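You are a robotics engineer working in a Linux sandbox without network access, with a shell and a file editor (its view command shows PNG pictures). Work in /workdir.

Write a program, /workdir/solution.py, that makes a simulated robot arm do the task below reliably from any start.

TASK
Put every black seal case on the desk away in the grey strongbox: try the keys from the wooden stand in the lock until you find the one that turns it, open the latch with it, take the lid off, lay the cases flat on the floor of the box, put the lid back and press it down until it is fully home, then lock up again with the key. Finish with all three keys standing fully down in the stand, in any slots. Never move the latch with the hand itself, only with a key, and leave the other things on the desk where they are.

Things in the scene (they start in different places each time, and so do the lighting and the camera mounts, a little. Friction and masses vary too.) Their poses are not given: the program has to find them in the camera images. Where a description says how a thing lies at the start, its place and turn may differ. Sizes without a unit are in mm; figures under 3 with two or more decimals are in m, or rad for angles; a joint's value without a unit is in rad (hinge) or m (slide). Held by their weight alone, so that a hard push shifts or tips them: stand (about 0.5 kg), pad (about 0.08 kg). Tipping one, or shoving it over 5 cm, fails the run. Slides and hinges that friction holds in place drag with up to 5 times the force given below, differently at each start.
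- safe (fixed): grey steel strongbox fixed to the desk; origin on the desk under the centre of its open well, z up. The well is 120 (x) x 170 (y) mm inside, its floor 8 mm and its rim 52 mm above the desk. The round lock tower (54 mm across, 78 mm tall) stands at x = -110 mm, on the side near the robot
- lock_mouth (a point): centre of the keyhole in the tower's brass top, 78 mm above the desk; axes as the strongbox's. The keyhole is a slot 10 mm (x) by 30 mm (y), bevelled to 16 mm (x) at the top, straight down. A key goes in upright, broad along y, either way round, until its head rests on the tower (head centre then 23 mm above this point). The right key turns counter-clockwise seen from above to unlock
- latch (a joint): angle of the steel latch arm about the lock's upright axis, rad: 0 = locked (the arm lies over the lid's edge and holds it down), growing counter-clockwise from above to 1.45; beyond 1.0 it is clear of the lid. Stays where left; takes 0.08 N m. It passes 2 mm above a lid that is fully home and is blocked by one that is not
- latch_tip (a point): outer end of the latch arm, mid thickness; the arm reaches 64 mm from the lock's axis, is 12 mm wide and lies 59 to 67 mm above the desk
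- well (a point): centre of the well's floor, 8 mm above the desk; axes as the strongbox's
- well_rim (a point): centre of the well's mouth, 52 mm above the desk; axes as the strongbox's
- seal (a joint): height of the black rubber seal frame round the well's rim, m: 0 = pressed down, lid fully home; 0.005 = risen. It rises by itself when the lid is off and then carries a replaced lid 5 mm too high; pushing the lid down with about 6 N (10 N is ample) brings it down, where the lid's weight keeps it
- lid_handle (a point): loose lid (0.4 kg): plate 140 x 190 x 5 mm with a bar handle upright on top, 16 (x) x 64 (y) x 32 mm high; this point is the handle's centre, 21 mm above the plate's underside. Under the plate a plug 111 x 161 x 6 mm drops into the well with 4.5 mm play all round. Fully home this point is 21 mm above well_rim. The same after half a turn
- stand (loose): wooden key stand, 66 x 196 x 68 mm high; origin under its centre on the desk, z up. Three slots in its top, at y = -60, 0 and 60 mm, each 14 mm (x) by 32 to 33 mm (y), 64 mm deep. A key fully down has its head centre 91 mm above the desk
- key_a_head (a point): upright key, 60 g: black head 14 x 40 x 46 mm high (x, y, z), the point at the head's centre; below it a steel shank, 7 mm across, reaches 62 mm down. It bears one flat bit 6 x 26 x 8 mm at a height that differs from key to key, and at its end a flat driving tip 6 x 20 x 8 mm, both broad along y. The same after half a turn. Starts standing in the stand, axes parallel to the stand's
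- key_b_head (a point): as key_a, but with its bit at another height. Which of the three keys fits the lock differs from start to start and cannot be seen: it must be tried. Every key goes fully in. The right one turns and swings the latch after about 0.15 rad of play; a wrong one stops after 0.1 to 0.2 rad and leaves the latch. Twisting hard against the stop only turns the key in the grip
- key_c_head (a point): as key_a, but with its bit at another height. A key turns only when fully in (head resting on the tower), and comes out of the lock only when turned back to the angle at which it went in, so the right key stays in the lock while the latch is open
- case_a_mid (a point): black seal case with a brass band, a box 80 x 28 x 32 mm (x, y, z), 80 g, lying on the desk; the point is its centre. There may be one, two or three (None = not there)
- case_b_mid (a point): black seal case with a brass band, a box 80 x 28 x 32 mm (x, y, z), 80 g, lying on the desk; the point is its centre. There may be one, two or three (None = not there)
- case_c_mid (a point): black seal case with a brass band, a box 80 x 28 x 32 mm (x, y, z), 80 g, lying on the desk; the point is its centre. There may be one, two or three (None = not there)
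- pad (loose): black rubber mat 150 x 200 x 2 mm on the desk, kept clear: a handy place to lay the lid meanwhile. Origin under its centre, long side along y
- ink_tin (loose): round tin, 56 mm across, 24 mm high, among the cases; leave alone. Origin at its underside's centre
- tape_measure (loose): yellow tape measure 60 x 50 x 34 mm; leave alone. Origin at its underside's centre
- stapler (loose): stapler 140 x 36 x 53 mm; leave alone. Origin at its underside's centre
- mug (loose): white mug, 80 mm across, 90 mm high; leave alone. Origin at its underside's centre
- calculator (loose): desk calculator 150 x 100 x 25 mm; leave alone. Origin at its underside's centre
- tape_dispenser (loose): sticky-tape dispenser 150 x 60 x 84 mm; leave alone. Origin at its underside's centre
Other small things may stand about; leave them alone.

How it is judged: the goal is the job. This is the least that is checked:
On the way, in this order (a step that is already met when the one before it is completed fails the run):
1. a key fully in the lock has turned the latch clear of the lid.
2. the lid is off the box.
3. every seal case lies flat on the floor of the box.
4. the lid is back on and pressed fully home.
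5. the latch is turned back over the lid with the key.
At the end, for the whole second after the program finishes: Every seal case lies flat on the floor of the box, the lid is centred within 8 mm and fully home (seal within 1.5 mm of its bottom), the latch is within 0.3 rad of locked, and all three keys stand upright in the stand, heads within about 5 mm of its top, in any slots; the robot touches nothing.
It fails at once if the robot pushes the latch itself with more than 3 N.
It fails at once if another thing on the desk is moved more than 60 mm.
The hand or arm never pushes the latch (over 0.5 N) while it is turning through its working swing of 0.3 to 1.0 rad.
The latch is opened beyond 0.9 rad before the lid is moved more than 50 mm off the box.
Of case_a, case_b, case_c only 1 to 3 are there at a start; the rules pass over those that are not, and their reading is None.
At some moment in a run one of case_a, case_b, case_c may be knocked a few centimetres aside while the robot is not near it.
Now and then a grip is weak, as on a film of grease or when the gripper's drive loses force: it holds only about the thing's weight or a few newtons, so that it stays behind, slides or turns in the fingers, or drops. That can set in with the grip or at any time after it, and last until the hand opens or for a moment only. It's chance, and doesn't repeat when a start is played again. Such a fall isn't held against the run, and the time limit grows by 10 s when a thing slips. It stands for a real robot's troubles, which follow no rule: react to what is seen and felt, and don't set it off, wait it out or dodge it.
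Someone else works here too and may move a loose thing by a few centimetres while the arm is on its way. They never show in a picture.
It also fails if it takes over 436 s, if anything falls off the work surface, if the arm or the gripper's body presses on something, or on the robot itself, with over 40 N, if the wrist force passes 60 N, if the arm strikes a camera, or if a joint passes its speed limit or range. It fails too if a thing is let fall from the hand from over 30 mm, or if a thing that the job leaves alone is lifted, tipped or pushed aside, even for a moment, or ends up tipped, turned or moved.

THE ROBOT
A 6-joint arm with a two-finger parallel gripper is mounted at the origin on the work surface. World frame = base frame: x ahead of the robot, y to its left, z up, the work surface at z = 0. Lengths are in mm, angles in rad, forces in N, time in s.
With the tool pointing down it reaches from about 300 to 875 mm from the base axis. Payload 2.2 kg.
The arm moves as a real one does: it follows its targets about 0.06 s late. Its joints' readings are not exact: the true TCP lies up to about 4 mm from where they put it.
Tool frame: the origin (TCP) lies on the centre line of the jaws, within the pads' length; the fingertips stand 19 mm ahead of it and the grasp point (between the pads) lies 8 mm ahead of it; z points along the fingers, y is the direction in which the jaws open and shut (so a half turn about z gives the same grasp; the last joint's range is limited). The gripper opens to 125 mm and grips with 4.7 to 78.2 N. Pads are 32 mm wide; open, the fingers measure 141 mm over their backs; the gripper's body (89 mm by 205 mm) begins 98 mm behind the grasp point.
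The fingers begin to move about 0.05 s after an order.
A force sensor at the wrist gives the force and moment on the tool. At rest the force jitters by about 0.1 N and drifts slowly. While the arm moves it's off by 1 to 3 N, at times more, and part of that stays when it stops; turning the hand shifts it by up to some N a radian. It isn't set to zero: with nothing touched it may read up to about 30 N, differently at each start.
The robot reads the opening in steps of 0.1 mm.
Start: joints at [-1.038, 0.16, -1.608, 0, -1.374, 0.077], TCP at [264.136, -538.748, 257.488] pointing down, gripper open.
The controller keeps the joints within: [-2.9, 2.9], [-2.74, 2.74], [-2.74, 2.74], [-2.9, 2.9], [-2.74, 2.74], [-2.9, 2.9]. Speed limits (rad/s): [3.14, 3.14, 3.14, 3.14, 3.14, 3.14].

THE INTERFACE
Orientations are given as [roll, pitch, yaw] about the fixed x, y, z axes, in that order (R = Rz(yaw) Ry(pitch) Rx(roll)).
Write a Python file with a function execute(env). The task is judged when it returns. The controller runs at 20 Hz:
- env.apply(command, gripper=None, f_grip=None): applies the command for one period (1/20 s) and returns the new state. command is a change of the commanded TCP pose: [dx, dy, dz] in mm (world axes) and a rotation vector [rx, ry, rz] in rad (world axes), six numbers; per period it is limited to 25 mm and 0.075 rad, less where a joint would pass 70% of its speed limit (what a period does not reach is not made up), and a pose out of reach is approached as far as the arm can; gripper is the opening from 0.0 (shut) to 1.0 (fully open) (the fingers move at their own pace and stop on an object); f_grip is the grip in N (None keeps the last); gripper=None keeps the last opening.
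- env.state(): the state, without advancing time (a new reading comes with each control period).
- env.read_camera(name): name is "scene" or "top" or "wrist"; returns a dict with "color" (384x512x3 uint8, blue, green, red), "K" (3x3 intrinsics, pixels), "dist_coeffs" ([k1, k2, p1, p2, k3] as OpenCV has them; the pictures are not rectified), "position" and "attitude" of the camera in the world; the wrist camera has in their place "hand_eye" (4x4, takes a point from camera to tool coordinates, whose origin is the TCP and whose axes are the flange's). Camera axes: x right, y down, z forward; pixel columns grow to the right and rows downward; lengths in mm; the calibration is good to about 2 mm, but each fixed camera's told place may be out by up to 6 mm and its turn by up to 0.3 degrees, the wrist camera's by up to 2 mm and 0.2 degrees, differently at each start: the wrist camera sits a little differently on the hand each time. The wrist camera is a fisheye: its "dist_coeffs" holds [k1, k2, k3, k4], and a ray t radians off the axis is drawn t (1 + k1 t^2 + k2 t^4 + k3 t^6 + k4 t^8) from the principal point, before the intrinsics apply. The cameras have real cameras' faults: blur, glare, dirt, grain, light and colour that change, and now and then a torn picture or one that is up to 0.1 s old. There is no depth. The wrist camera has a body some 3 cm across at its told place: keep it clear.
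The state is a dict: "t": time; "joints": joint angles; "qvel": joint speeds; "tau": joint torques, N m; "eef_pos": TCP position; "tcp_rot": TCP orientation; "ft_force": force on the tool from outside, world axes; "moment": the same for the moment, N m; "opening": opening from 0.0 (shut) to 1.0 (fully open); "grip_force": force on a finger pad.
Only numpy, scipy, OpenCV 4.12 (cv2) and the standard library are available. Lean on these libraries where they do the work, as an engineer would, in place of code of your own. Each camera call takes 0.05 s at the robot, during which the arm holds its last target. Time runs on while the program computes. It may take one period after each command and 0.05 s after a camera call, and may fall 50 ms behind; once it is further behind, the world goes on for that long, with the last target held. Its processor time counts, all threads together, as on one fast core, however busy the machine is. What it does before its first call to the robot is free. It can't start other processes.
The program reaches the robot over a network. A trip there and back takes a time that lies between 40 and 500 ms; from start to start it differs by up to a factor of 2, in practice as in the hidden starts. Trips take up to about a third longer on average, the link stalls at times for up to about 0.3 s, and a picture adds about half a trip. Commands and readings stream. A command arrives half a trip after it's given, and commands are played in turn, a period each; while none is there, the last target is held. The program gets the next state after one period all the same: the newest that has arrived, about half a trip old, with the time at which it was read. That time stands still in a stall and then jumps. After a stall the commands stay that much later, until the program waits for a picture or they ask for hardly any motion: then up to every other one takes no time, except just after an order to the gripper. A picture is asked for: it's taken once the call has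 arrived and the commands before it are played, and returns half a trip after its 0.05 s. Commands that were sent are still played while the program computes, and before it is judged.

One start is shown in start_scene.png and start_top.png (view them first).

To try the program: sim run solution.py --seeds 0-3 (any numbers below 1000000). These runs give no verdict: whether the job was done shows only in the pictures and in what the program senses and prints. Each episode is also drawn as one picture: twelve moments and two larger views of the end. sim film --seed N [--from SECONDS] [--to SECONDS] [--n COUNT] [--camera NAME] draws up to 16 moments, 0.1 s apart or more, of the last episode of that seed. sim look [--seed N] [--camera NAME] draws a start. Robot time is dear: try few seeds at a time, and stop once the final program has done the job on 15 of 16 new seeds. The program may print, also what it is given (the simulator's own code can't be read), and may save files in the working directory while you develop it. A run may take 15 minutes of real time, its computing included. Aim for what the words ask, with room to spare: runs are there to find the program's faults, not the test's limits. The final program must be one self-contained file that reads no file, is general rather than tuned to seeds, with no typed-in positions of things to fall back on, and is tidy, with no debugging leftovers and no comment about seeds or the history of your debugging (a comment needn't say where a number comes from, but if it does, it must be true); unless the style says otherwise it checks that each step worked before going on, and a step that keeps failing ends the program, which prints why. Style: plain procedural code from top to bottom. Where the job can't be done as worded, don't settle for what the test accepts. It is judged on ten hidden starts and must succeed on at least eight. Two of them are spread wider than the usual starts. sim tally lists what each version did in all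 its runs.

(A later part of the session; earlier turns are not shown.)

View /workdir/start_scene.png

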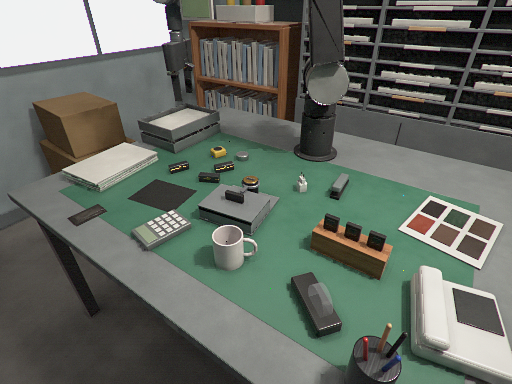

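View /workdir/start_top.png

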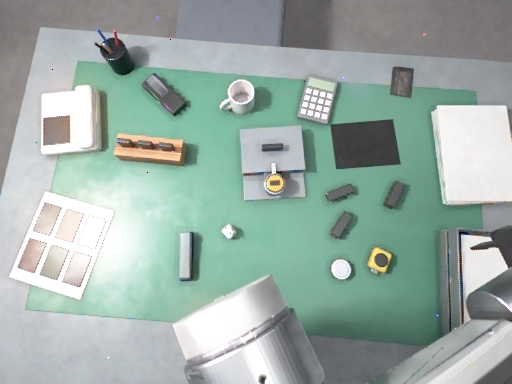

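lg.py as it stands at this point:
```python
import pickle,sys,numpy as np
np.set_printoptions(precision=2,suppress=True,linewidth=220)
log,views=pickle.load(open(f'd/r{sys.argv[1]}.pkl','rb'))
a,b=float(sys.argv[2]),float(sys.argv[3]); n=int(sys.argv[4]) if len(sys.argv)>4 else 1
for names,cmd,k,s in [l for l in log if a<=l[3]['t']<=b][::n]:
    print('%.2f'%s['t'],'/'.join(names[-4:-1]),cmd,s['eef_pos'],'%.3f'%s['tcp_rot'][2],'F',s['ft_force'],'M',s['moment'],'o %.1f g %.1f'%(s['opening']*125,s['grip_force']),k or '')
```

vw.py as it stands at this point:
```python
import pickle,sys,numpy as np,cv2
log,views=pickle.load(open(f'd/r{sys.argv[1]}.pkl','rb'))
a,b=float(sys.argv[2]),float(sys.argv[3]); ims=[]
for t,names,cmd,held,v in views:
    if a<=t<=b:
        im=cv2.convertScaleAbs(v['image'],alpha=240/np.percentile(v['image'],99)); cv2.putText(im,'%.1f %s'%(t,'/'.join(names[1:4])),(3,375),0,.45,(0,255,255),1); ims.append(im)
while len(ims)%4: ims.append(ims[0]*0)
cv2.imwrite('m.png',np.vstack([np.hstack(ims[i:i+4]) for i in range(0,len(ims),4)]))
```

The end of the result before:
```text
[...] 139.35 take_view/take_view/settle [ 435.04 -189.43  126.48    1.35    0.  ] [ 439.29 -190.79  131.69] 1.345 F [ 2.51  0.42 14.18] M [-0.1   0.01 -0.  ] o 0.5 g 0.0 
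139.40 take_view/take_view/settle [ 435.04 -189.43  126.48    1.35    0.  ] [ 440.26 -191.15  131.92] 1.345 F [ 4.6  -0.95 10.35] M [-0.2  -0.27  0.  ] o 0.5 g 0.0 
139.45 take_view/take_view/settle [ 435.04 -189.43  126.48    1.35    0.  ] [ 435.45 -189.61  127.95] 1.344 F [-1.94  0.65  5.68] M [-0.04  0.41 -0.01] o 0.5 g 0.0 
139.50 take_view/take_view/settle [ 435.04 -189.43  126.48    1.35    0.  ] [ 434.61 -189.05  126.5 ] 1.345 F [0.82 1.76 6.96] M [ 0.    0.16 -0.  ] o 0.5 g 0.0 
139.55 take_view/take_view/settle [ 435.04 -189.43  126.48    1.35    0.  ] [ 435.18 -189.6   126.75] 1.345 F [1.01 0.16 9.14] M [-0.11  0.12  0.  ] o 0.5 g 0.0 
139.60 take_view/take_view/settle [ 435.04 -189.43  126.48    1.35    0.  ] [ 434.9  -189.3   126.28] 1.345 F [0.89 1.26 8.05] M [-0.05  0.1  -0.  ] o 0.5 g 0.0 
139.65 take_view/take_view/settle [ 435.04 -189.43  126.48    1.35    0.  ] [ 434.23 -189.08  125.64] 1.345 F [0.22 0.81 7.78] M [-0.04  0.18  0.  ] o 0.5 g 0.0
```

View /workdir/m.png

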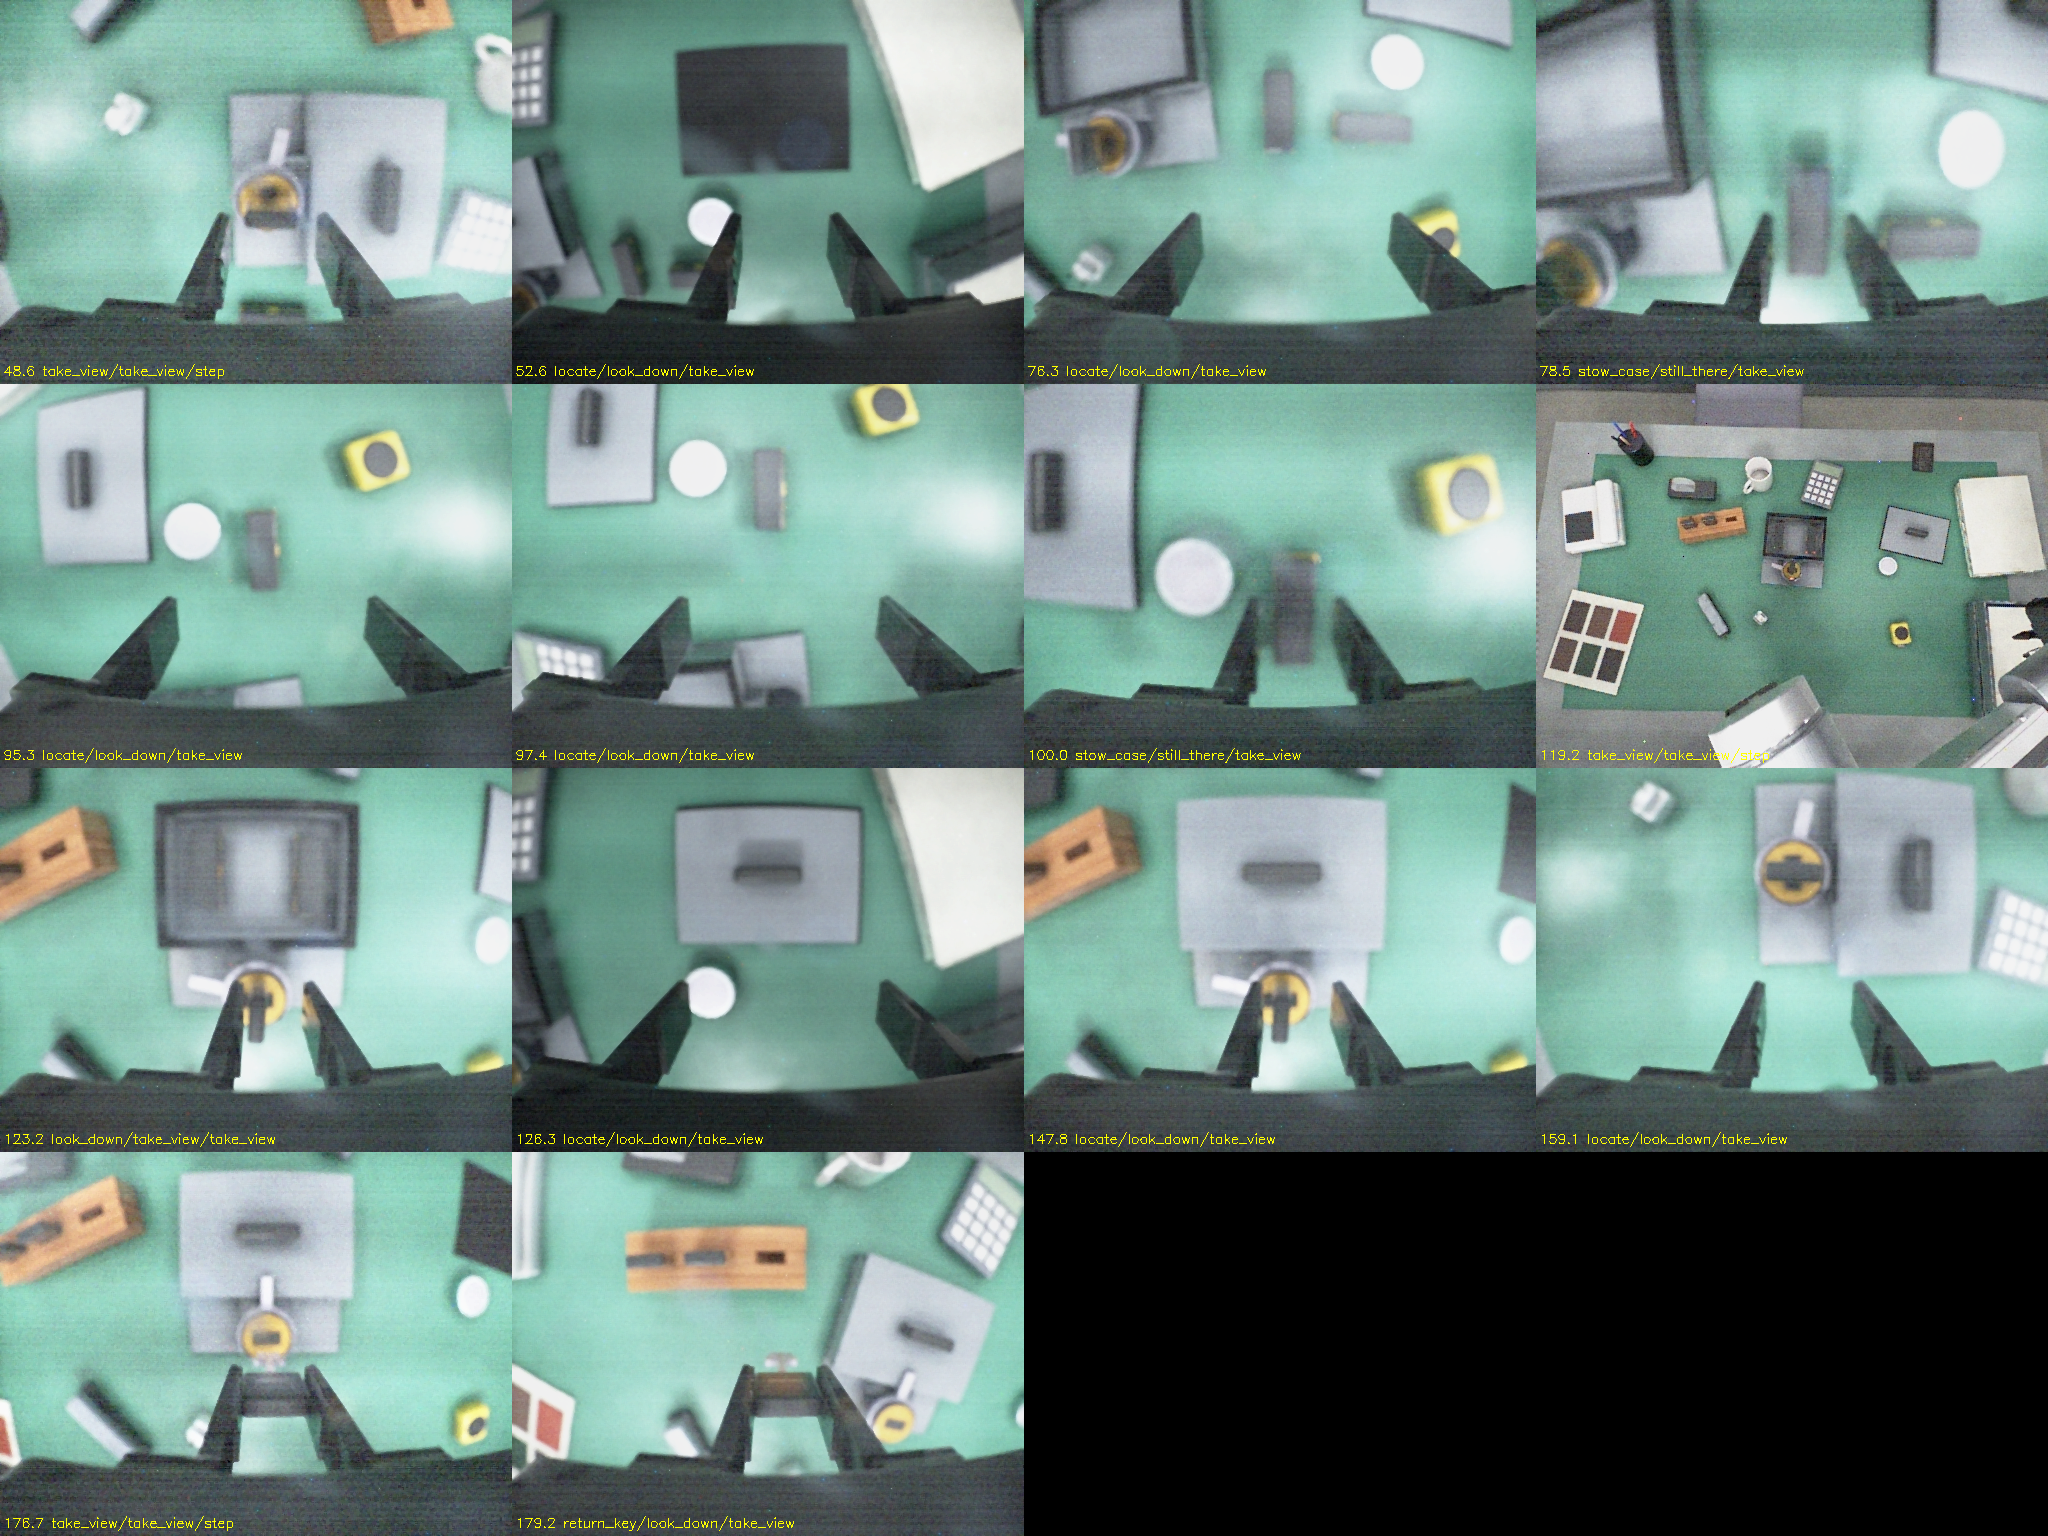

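```bash
cd /workdir; cat > prof.py <<'E'
import pickle,sys,collections,numpy as np
log,views=pickle.load(open(f'd/r{sys.argv[1]}.pkl','rb'))
T=collections.Counter();t0=0
for names,cmd,k,s in log:
    n=[x for x in names if x not in('step','_execute')]
    key=next((x for x in n if x in('take_view','feel','turn_key','grip','set_jaws','move')),n[-1])
    if key=='feel': key+='/'+n[n.index('feel')-1]+('/settle' if n[-1]!='feel' else '')
    T[key]+=s['t']-t0;t0=s['t']
for k,v in T.most_common(): print(k,round(v,1))
E
python3 prof.py 6; python3 lg.py 6 36 47 4;  python3 lg.py 6 162 174 4; python3 vw.py 8 70 141
```

View /workdir/m.png

```text
move 68.8
take_view 31.7
feel/stow_case 15.5
turn_key 13.6
feel/insert_key 13.0
feel/lift_lid 8.9
feel/grip_key 7.1
set_jaws 5.1
feel/lower_lid 4.3
grip 4.2
feel/press_handle 4.1
feel/lift_lid/settle 2.1
feel/stow_case/settle 1.9
feel/pull_key 1.6
hold 1.4
feel/press_handle/settle 1.2
settle 1.1
feel/grip_key/settle 1.1
feel/lower_lid/settle 1.0
feel/pull_key/settle 0.6
start 0.3
36.03 unlock/insert_key/feel [453.3    3.53 142.68  -0.06   0.  ] [453.15   3.64 147.18] -0.064 F [-5.64 13.47  0.91] M [ 0.36  0.2  -0.47] o 39.8 g 35.0 
36.23 unlock/insert_key/feel [453.3    3.53 141.84  -0.06   0.  ] [454.12   3.73 146.66] -0.064 F [-4.78 13.47  2.34] M [ 0.39  0.29 -0.47] o 39.8 g 35.0 
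36.43 unlock/insert_key/feel [453.3    3.53 139.16  -0.06   0.  ] [452.95   3.61 141.31] -0.064 F [-5.71 13.33  0.19] M [ 0.35  0.2  -0.47] o 39.8 g 35.0 
36.63 unlock/insert_key/feel [453.3    3.53 136.21  -0.06   0.  ] [452.86   3.61 141.23] -0.064 F [-5.87 13.2   0.42] M [ 0.38  0.24 -0.47] o 39.8 g 35.0 
36.83 unlock/insert_key/feel [453.3    3.53 135.7   -0.06   0.  ] [453.5    3.66 137.52] -0.064 F [-5.9  12.97  0.56] M [ 0.36  0.22 -0.46] o 39.8 g 35.0 
37.03 unlock/insert_key/feel [453.3    3.53 130.7   -0.06   0.  ] [453.25   3.62 135.92] -0.064 F [-5.51 13.17  1.57] M [ 0.38  0.17 -0.45] o 39.8 g 35.0 
37.23 unlock/insert_key/feel [453.3    3.53 130.59  -0.06   0.  ] [454.06   3.74 134.74] -0.064 F [-6.19 13.14  1.72] M [ 0.39  0.31 -0.47] o 39.8 g 35.0 
37.43 unlock/insert_key/feel [453.3    3.53 127.24  -0.06   0.  ] [452.67   3.56 129.91] -0.064 F [-6.2  12.69  0.46] M [ 0.33  0.27 -0.46] o 39.8 g 35.0 
37.63 unlock/insert_key/feel [453.3    3.53 124.91  -0.06   0.  ] [453.03   3.61 130.  ] -0.064 F [-6.4  13.06  1.09] M [ 0.36  0.28 -0.46] o 39.8 g 35.0 
37.83 unlock/insert_key/feel [453.3    3.53 123.68  -0.06   0.  ] [453.33   3.65 125.5 ] -0.064 F [-5.43 13.    0.45] M [ 0.35  0.22 -0.46] o 39.8 g 35.0 
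38.03 unlock/insert_key/feel [453.3    3.53 119.2   -0.06   0.  ] [453.24   3.59 124.58] -0.064 F [-5.55 13.33  1.4 ] M [ 0.36  0.17 -0.45] o 39.8 g 35.0 
38.23 unlock/insert_key/feel [453.3    3.53 119.2   -0.06   0.  ] [454.     3.7  122.52] -0.064 F [-5.47 13.26  0.92] M [ 0.35  0.19 -0.47] o 39.8 g 35.0 
38.43 unlock/insert_key/feel [453.3    3.53 115.16  -0.06   0.  ] [452.83   3.58 118.59] -0.064 F [-6.22 12.83  1.17] M [ 0.35  0.26 -0.48] o 39.8 g 35.0 
38.63 unlock/insert_key/feel [453.3    3.53 113.59  -0.06   0.  ] [453.45   3.63 118.57] -0.064 F [-6.09 12.93  1.88] M [ 0.36  0.24 -0.47] o 39.8 g 35.0 
38.83 unlock/insert_key/feel [453.3    3.53 111.76  -0.06   0.  ] [453.05   3.58 113.36] -0.064 F [-5.58 12.97  0.86] M [ 0.35  0.21 -0.46] o 39.8 g 35.0 
39.03 unlock/insert_key/feel [453.3    3.53 108.01  -0.06   0.  ] [452.95   3.58 113.04] -0.064 F [-5.96 13.51  0.83] M [ 0.37  0.22 -0.47] o 39.8 g 35.0 
39.23 unlock/insert_key/feel [453.3    3.53 107.92  -0.06   0.  ] [453.63   3.65 110.34] -0.064 F [-6.92 16.09 25.87] M [ 1.1   0.19 -0.47] o 39.8 g 35.0 
39.43 unlock/turn_key/settle [453.3    3.53 110.34  -0.06   0.  ] [454.06   3.64 110.36] -0.063 F [-9.97 14.6  19.11] M [ 0.74  1.36 -0.47] o 39.8 g 35.0 
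39.63 unlock/turn_key/settle [453.3    3.53 110.34  -0.06   0.  ] [454.06   3.64 110.36] -0.063 F [-9.96 14.92 17.9 ] M [ 0.74  1.35 -0.47] o 39.8 g 35.0 
39.83 unlock/turn_key [453.3    3.53 110.34  -0.04   0.  ] [454.     3.64 110.41] -0.063 F [-6.92 13.68  8.07] M [ 0.51  0.63 -0.47] o 39.8 g 35.0 
40.03 unlock/turn_key [453.3    3.53 110.34   0.06   0.  ] [454.     3.64 110.41] -0.063 F [-6.94 13.72  7.72] M [ 0.5   0.62 -0.46] o 39.8 g 35.0 
40.23 unlock/turn_key [453.3    3.53 110.34   0.07   0.  ] [453.89   3.49 110.41] -0.005 F [-7.06 12.83  8.49] M [ 0.32  0.7  -0.49] o 39.8 g 35.0 
40.43 unlock/turn_key [453.3    3.53 110.34   0.16   0.  ] [453.63   3.4  110.42] 0.055 F [-7.74 12.69  8.76] M [ 0.32  0.88 -0.5 ] o 39.8 g 35.0 
40.63 unlock/turn_key [453.3    3.53 110.34   0.18   0.  ] [453.4    3.33 110.43] 0.100 F [-7.69 12.7   9.48] M [ 0.27  1.01 -0.48] o 39.8 g 35.0 
40.83 unlock/turn_key [453.3    3.53 110.34   0.27   0.  ] [453.22   3.28 110.43] 0.170 F [-8.39 12.26  9.55] M [ 0.21  1.06 -0.57] o 39.8 g 35.0 
41.03 unlock/turn_key [453.3    3.53 110.34   0.3    0.  ] [453.23   3.27 110.43] 0.206 F [-8.17 12.36  9.11] M [ 0.19  1.05 -0.56] o 39.8 g 35.0 
41.23 unlock/turn_key [453.3    3.53 110.34   0.37   0.  ] [453.26   3.25 110.43] 0.281 F [-7.99 12.04  9.17] M [ 0.16  1.01 -0.52] o 39.8 g 35.0 
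41.43 unlock/turn_key [453.3    3.53 110.34   0.41   0.  ] [453.28   3.23 110.43] 0.315 F [-8.32 11.92  9.86] M [ 0.18  1.01 -0.53] o 39.8 g 35.0 
41.63 unlock/turn_key [453.3    3.53 110.34   0.47   0.  ] [453.31   3.24 110.44] 0.390 F [-8.11 12.37  9.11] M [ 0.21  0.98 -0.47] o 39.8 g 35.0 
41.83 unlock/turn_key [453.3    3.53 110.34   0.53   0.  ] [453.34   3.23 110.44] 0.425 F [-7.76 11.82  9.37] M [ 0.2   0.95 -0.47] o 39.8 g 35.0 
42.03 unlock/turn_key [453.3    3.53 110.34   0.58   0.  ] [453.38   3.23 110.44] 0.497 F [-7.82 11.81  8.81] M [ 0.17  0.92 -0.44] o 39.8 g 35.0 
42.23 unlock/turn_key [453.3    3.53 110.34   0.64   0.  ] [453.41   3.23 110.45] 0.538 F [-7.79 12.07  8.83] M [ 0.18  0.9  -0.44] o 39.8 g 35.0 
42.43 unlock/turn_key [453.3    3.53 110.34   0.69   0.  ] [453.46   3.25 110.46] 0.603 F [-7.42 11.96  9.04] M [ 0.19  0.86 -0.4 ] o 39.8 g 35.0 
42.63 unlock/turn_key [453.3    3.53 110.34   0.75   0.  ] [453.49   3.26 110.46] 0.650 F [-7.27 11.79  8.8 ] M [ 0.18  0.85 -0.38] o 39.8 g 35.0 
42.83 unlock/turn_key [453.3    3.53 110.34   0.79   0.  ] [453.51   3.26 110.48] 0.710 F [-6.9  12.26  8.27] M [ 0.19  0.84 -0.37] o 39.8 g 35.0 
43.03 unlock/turn_key [453.3    3.53 110.34   0.86   0.  ] [453.53   3.25 110.48] 0.762 F [-6.92 12.29  8.68] M [ 0.17  0.82 -0.36] o 39.8 g 35.0 
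43.23 unlock/turn_key [453.3    3.53 110.34   0.9    0.  ] [453.54   3.24 110.49] 0.817 F [-7.64 12.4   8.82] M [ 0.17  0.81 -0.33] o 39.8 g 35.0 
43.43 unlock/turn_key [453.3    3.53 110.34   0.97   0.  ] [453.56   3.23 110.5 ] 0.874 F [-7.04 12.11  8.84] M [ 0.14  0.81 -0.3 ] o 39.8 g 35.0 
43.59 unlock/turn_key [453.3    3.53 110.34   1.02   0.  ] [453.57   3.23 110.51] 0.911 F [-7.04 12.12  8.84] M [ 0.14  0.81 -0.26] o 39.8 g 35.0 
43.83 unlock/turn_key [453.3    3.53 110.34   1.03   0.  ] [453.59   3.21 110.52] 0.984 F [-6.81 12.41  9.11] M [ 0.13  0.79 -0.22] o 39.8 g 35.0 
44.03 unlock/turn_key [453.3    3.53 110.34   1.11   0.  ] [453.59   3.22 110.52] 1.002 F [-6.89 11.75  8.98] M [ 0.11  0.8  -0.23] o 39.8 g 35.0 
44.23 unlock/turn_key [453.3    3.53 110.34   1.14   0.  ] [453.61   3.22 110.53] 1.032 F [-6.7  12.24  9.07] M [ 0.11  0.78 -0.24] o 39.8 g 35.0 
44.43 unlock/turn_key [453.3    3.53 110.34   1.2    0.  ] [453.63   3.2  110.54] 1.107 F [-7.   12.25  8.9 ] M [ 0.14  0.75 -0.17] o 39.8 g 35.0 
44.63 unlock/turn_key [453.3    3.53 110.34   1.24   0.  ] [453.64   3.18 110.54] 1.139 F [-6.89 12.11  9.27] M [ 0.13  0.76 -0.15] o 39.8 g 35.0 
44.83 unlock/turn_key [453.3    3.53 110.34   1.27   0.  ] [453.66   3.19 110.54] 1.191 F [-6.5  11.65  8.67] M [ 0.13  0.73 -0.14] o 39.8 g 35.0 
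45.03 unlock/turn_key [453.3    3.53 110.34   1.34   0.  ] [453.68   3.18 110.55] 1.238 F [-6.77 11.81  8.66] M [ 0.11  0.71 -0.12] o 39.8 g 35.0 
45.23 unlock/turn_key [453.3    3.53 110.34   1.38   0.  ] [453.7    3.18 110.55] 1.272 F [-6.34 11.9   8.8 ] M [ 0.1   0.68 -0.08] o 39.8 g 35.0 
45.42 unlock/turn_key [453.3    3.53 110.34   1.43   0.  ] [453.72   3.18 110.56] 1.336 F [-6.79 12.1   8.72] M [ 0.09  0.67 -0.04] o 39.8 g 35.0 
45.63 unlock/turn_key [453.3    3.53 110.34   1.48   0.  ] [453.74   3.18 110.56] 1.372 F [-6.42 12.13  8.66] M [ 0.09  0.65 -0.03] o 39.8 g 35.0 
45.83 unlock/turn_key [453.3    3.53 110.34   1.49   0.  ] [453.76   3.18 110.57] 1.423 F [-6.79 11.83  9.07] M [ 0.09  0.64 -0.01] o 39.8 g 35.0 
46.03 unlock/settle [453.3    3.53 110.34   1.49   0.  ] [453.78   3.18 110.57] 1.472 F [-6.62 11.95  8.81] M [0.09 0.61 0.02] o 39.8 g 35.0 
46.23 unlock/settle [453.3    3.53 110.34   1.49   0.  ] [453.8    3.19 110.58] 1.485 F [-6.56 11.76  8.77] M [0.09 0.61 0.02] o 39.8 g 35.0 
46.43 unlock/let_go/set_jaws [453.3    3.53 110.34   1.49   0.  ] [453.79   3.19 110.57] 1.485 F [-6.83 12.03  8.72] M [0.09 0.61 0.02] o 39.8 g 35.0 
46.63 unlock/let_go/set_jaws [453.3    3.53 110.34   1.49   0.  ] [453.79   3.19 110.57] 1.485 F [-6.56 11.93  8.9 ] M [0.09 0.62 0.01] o 39.8 g 35.0 
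46.83 unlock/let_go/set_jaws [453.3    3.53 110.34   1.49   0.  ] [452.88   3.33 109.43] 1.487 F [-6.12 11.76  0.54] M [0.31 0.22 0.19] o 52.4 g 0.0 
162.00 lock_up/grip_key/feel [454.7    3.72 131.31   1.44   0.  ] [455.65   3.75 134.95] 1.443 F [-5.5  13.05  1.54] M [0.38 0.12 0.18] o 56.0 g 0.0 
162.20 lock_up/grip_key/feel [454.7    3.72 127.45   1.44   0.  ] [454.13   3.6  130.64] 1.443 F [-5.88 12.7   1.11] M [0.36 0.2  0.17] o 56.0 g 0.0 
162.40 lock_up/grip_key/feel [454.7    3.72 125.64   1.44   0.  ] [454.69   3.73 130.68] 1.443 F [-6.51 12.36  1.6 ] M [0.36 0.18 0.16] o 56.0 g 0.0 
162.60 lock_up/grip_key/feel [454.7    3.72 123.97   1.44   0.  ] [454.48   3.72 125.7 ] 1.443 F [-5.68 12.36  1.4 ] M [0.36 0.15 0.17] o 56.0 g 0.0 
162.80 lock_up/grip_key/feel [454.7    3.72 120.05   1.44   0.  ] [454.38   3.7  125.17] 1.443 F [-5.8  12.9   1.56] M [0.36 0.15 0.17] o 56.0 g 0.0 
163.00 lock_up/grip_key/feel [454.7    3.72 119.99   1.44   0.  ] [455.36   3.79 122.71] 1.443 F [-5.98 12.93  0.91] M [0.36 0.15 0.17] o 56.0 g 0.0 
163.20 lock_up/grip_key/feel [454.7    3.72 115.54   1.44   0.  ] [454.36   3.7  119.56] 1.443 F [-5.95 12.97  1.54] M [0.38 0.15 0.19] o 56.0 g 0.0 
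163.40 lock_up/grip_key/feel [454.7    3.72 114.29   1.44   0.  ] [455.32   3.79 119.32] 1.443 F [-5.68 12.63  2.15] M [0.36 0.13 0.18] o 56.0 g 0.0 
163.60 lock_up/grip_key/feel [454.7    3.72 112.07   1.44   0.  ] [454.3    3.68 113.79] 1.442 F [-5.34 12.81  0.88] M [0.37 0.16 0.17] o 56.0 g 0.0 
163.80 lock_up/grip_key/feel [454.7    3.72 111.     1.44   0.  ] [454.11   3.68 113.59] 1.443 F [-5.76 12.95  0.88] M [0.38 0.19 0.17] o 56.0 g 0.0 
164.00 lock_up/grip_key/feel [454.7    3.72 111.     1.44   0.  ] [454.79   3.73 110.98] 1.443 F [-5.74 13.33  1.25] M [0.36 0.16 0.19] o 56.0 g 0.0 
164.20 lock_up/grip_key/grip [454.7    3.72 111.     1.44   0.  ] [454.35   3.7  110.56] 1.443 F [-5.8  12.78  1.14] M [0.36 0.17 0.18] o 56.0 g 0.0 
164.40 lock_up/grip_key/grip [454.7    3.72 111.     1.44   0.  ] [454.3    3.86 110.53] 1.443 F [-5.83 12.75  1.03] M [0.37 0.19 0.18] o 54.1 g 0.0 
164.60 lock_up/grip_key/grip [454.7    3.72 111.     1.44   0.  ] [454.51   3.86 110.67] 1.443 F [-5.71 12.6   1.41] M [0.35 0.13 0.18] o 39.8 g 35.0 
164.80 lock_up/move [454.     3.62 111.     1.44   0.  ] [454.51   3.86 110.67] 1.443 F [-5.82 12.73  1.68] M [0.34 0.15 0.18] o 39.8 g 35.0 
165.00 lock_up/turn_key/settle [453.3    3.53 111.     1.44   0.  ] [454.51   3.86 110.67] 1.443 F [-5.74 12.69  1.56] M [0.36 0.15 0.16] o 39.8 g 35.0 
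165.20 lock_up/turn_key/settle [453.3    3.53 111.     1.44   0.  ] [453.69   3.9  110.99] 1.443 F [-6.06 13.25  0.76] M [0.45 0.17 0.17] o 39.8 g 35.0 
165.40 lock_up/turn_key [453.3    3.53 111.     1.39   0.  ] [453.62   3.86 110.99] 1.443 F [-5.6  13.13  0.77] M [0.49 0.1  0.18] o 39.8 g 35.0 
165.59 lock_up/turn_key [453.3    3.53 111.     1.32   0.  ] [453.51   3.86 110.9 ] 1.443 F [-5.48 13.08  0.9 ] M [0.52 0.08 0.18] o 39.8 g 35.0 
165.80 lock_up/turn_key [453.3    3.53 111.     1.29   0.  ] [453.28   3.76 110.77] 1.359 F [-5.45 11.93  0.81] M [0.36 0.16 0.13] o 39.8 g 35.0 
166.00 lock_up/turn_key [453.3    3.53 111.     1.21   0.  ] [453.3    3.75 110.78] 1.323 F [-5.86 12.73  0.79] M [0.36 0.16 0.13] o 39.8 g 35.0 
166.20 lock_up/turn_key [453.3    3.53 111.     1.18   0.  ] [453.3    3.75 110.78] 1.255 F [-5.76 12.64  0.18] M [0.36 0.15 0.08] o 39.8 g 35.0 
166.40 lock_up/turn_key [453.3    3.53 111.     1.1    0.  ] [453.3    3.76 110.78] 1.205 F [-5.78 12.6   0.8 ] M [0.37 0.17 0.06] o 39.8 g 35.0 
166.60 lock_up/turn_key [453.3    3.53 111.     1.07   0.  ] [453.37   3.76 110.9 ] 1.150 F [-5.7  13.12  0.59] M [0.37 0.17 0.04] o 39.8 g 35.0 
166.80 lock_up/turn_key [453.3    3.53 111.     0.99   0.  ] [453.4    3.82 110.89] 1.089 F [-5.88 13.23  0.83] M [0.47 0.13 0.14] o 39.8 g 35.0 
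167.00 lock_up/turn_key [453.3    3.53 111.     0.96   0.  ] [453.42   3.82 110.89] 1.043 F [-5.38 13.35  0.42] M [0.45 0.11 0.13] o 39.8 g 35.0 
167.20 lock_up/turn_key [453.3    3.53 111.     0.88   0.  ] [453.43   3.82 110.89] 0.976 F [-5.69 13.16  0.28] M [0.46 0.1  0.08] o 39.8 g 35.0 
167.40 lock_up/turn_key [453.3    3.53 111.     0.84   0.  ] [453.43   3.82 110.89] 0.934 F [-5.68 13.58  0.97] M [0.46 0.08 0.08] o 39.8 g 35.0 
167.60 lock_up/turn_key [453.3    3.53 111.     0.78   0.  ] [453.44   3.82 110.88] 0.864 F [-5.9  13.36  0.53] M [0.44 0.09 0.03] o 39.8 g 35.0 
167.80 lock_up/turn_key [453.3    3.53 111.     0.73   0.  ] [453.45   3.82 110.89] 0.823 F [-5.17 13.54  0.56] M [0.45 0.07 0.02] o 39.8 g 35.0 
168.00 lock_up/turn_key [453.3    3.53 111.     0.67   0.  ] [453.46   3.82 110.89] 0.754 F [-5.23 13.11  0.52] M [ 0.42  0.07 -0.03] o 39.8 g 35.0 
168.20 lock_up/turn_key [453.3    3.53 111.     0.61   0.  ] [453.47   3.81 110.89] 0.711 F [-5.27 13.24  0.38] M [ 0.42  0.06 -0.04] o 39.8 g 35.0 
168.40 lock_up/turn_key [453.3    3.53 111.     0.56   0.  ] [453.49   3.8  110.9 ] 0.645 F [-4.96 13.26  0.64] M [ 0.41  0.03 -0.07] o 39.8 g 35.0 
168.60 lock_up/turn_key [453.3    3.53 111.     0.5    0.  ] [453.49   3.8  110.9 ] 0.598 F [-5.44 13.35  0.09] M [ 0.41  0.04 -0.09] o 39.8 g 35.0 
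168.80 lock_up/turn_key [453.3    3.53 111.     0.45   0.  ] [453.48   3.78 110.9 ] 0.536 F [-4.92 12.87  0.1 ] M [ 0.38 -0.03 -0.13] o 39.8 g 35.0 
169.00 lock_up/turn_key [453.3    3.53 111.     0.39   0.  ] [453.49   3.78 110.91] 0.484 F [-5.23 13.33 -0.24] M [ 0.38 -0.04 -0.14] o 39.8 g 35.0 
169.20 lock_up/turn_key [453.3    3.53 111.     0.34   0.  ] [453.46   3.76 110.92] 0.427 F [-4.58 13.36 -0.34] M [ 0.35 -0.1  -0.17] o 39.8 g 35.0 
169.40 lock_up/turn_key [453.3    3.53 111.     0.28   0.  ] [453.47   3.75 110.93] 0.371 F [-4.92 12.9  -0.25] M [ 0.35 -0.1  -0.19] o 39.8 g 35.0 
169.60 lock_up/turn_key [453.3    3.53 111.     0.23   0.  ] [453.44   3.69 110.93] 0.317 F [-5.04 13.76 -0.25] M [ 0.49 -0.13 -0.21] o 39.8 g 35.0 
169.80 lock_up/turn_key [453.3    3.53 111.     0.16   0.  ] [453.45   3.69 110.94] 0.258 F [-4.87 13.35  0.28] M [ 0.51 -0.13 -0.24] o 39.8 g 35.0 
170.00 lock_up/turn_key [453.3    3.53 111.     0.11   0.  ] [453.46   3.68 110.94] 0.206 F [-4.46 13.76 -0.06] M [ 0.52 -0.16 -0.24] o 39.8 g 35.0 
170.19 lock_up/turn_key [453.3    3.53 111.     0.05   0.  ] [453.44   3.67 110.95] 0.148 F [-5.15 13.39 -0.28] M [ 0.51 -0.18 -0.26] o 39.8 g 35.0 
170.40 lock_up/turn_key [453.3    3.53 111.     0.     0.  ] [453.43   3.66 110.96] 0.095 F [-4.66 13.75 -0.44] M [ 0.5  -0.22 -0.28] o 39.8 g 35.0 
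170.60 lock_up/turn_key [453.3    3.53 111.    -0.06   0.  ] [453.43   3.66 110.96] 0.035 F [-4.23 14.19 -0.48] M [ 0.51 -0.23 -0.29] o 39.8 g 35.0 
170.80 lock_up/turn_key [453.3    3.53 111.    -0.11   0.  ] [453.44   3.66 110.96] -0.017 F [-4.23 13.61  0.27] M [ 0.51 -0.22 -0.29] o 39.8 g 35.0 
171.00 lock_up/turn_key [453.3    3.53 111.    -0.17   0.  ] [453.44   3.66 110.97] -0.076 F [-4.42 13.39 -0.23] M [ 0.5  -0.23 -0.32] o 39.8 g 35.0 
171.20 lock_up/turn_key [453.3    3.53 111.    -0.22   0.  ] [453.41   3.65 110.97] -0.129 F [-4.14 13.69 -0.18] M [ 0.51 -0.27 -0.33] o 39.8 g 35.0 
171.40 lock_up/turn_key [453.3    3.53 111.    -0.28   0.  ] [453.42   3.65 110.97] -0.188 F [-4.07 13.71 -0.53] M [ 0.5  -0.28 -0.34] o 39.8 g 35.0 
171.60 lock_up/turn_key [453.3    3.53 111.    -0.28   0.  ] [453.43   3.64 110.98] -0.241 F [-3.69 13.17 -0.23] M [ 0.51 -0.29 -0.35] o 39.8 g 35.0 
171.80 lock_up/pull_key/move [453.3    3.53 111.    -0.28   0.  ] [453.43   3.59 110.98] -0.281 F [-3.96 13.67 -0.6 ] M [ 0.49 -0.27 -0.19] o 39.8 g 35.0 
172.00 lock_up/pull_key/move [453.3    3.53 111.    -0.15   0.  ] [453.42   3.56 110.98] -0.283 F [-4.13 13.8  -0.41] M [ 0.48 -0.28 -0.17] o 39.8 g 35.0 
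172.20 pull_key/feel/settle [453.3    3.53 111.    -0.06   0.  ] [453.4    3.57 111.02] -0.248 F [-2.97 14.06  0.37] M [ 0.47 -0.3  -0.47] o 39.8 g 35.0 
172.40 pull_key/feel/settle [453.3    3.53 111.    -0.06   0.  ] [452.75   3.45 110.96] -0.113 F [-4.94 13.28  1.14] M [ 0.41 -0.01 -0.47] o 39.8 g 35.0 
172.60 pull_key/feel/settle [453.3    3.53 111.    -0.06   0.  ] [452.73   3.46 110.9 ] -0.066 F [-4.75 13.39  0.72] M [ 0.42 -0.1  -0.47] o 39.8 g 35.0 
172.80 lock_up/pull_key/feel [453.3    3.53 111.    -0.06   0.  ] [452.73   3.47 110.9 ] -0.065 F [-4.84 13.41  0.59] M [ 0.41 -0.1  -0.47] o 39.8 g 35.0 
173.00 lock_up/pull_key/feel [453.3    3.53 115.9   -0.06   0.  ] [452.74   3.47 110.9 ] -0.064 F [-5.02 13.52  0.7 ] M [ 0.42 -0.08 -0.46] o 39.8 g 35.0 
173.20 lock_up/pull_key/feel [453.3    3.53 115.9   -0.06   0.  ] [452.66   3.42 111.05] -0.064 F [-4.65 13.35 -0.1 ] M [ 0.35 -0.15 -0.48] o 39.8 g 35.0 
173.40 lock_up/pull_key/feel [453.3    3.53 118.23  -0.06   0.  ] [452.74   3.46 115.28] -0.064 F [-5.26 13.44  0.8 ] M [ 0.35  0.03 -0.47] o 39.8 g 35.0 
173.60 lock_up/pull_key/feel [453.3    3.53 120.28  -0.06   0.  ] [452.72   3.43 115.28] -0.064 F [-4.78 13.36  0.26] M [ 0.37 -0.02 -0.47] o 39.8 g 35.0 
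173.80 lock_up/pull_key/feel [453.3    3.53 121.55  -0.06   0.  ] [452.77   3.47 119.54] -0.064 F [-5.78 13.54  1.37] M [ 0.38  0.23 -0.46] o 39.8 g 35.0 
174.00 lock_up/pull_key/feel [453.3    3.53 125.    -0.06   0.  ] [452.93   3.51 120.28] -0.064 F [-5.93 13.52  0.64] M [ 0.37  0.23 -0.47] o 39.8 g 35.0
```

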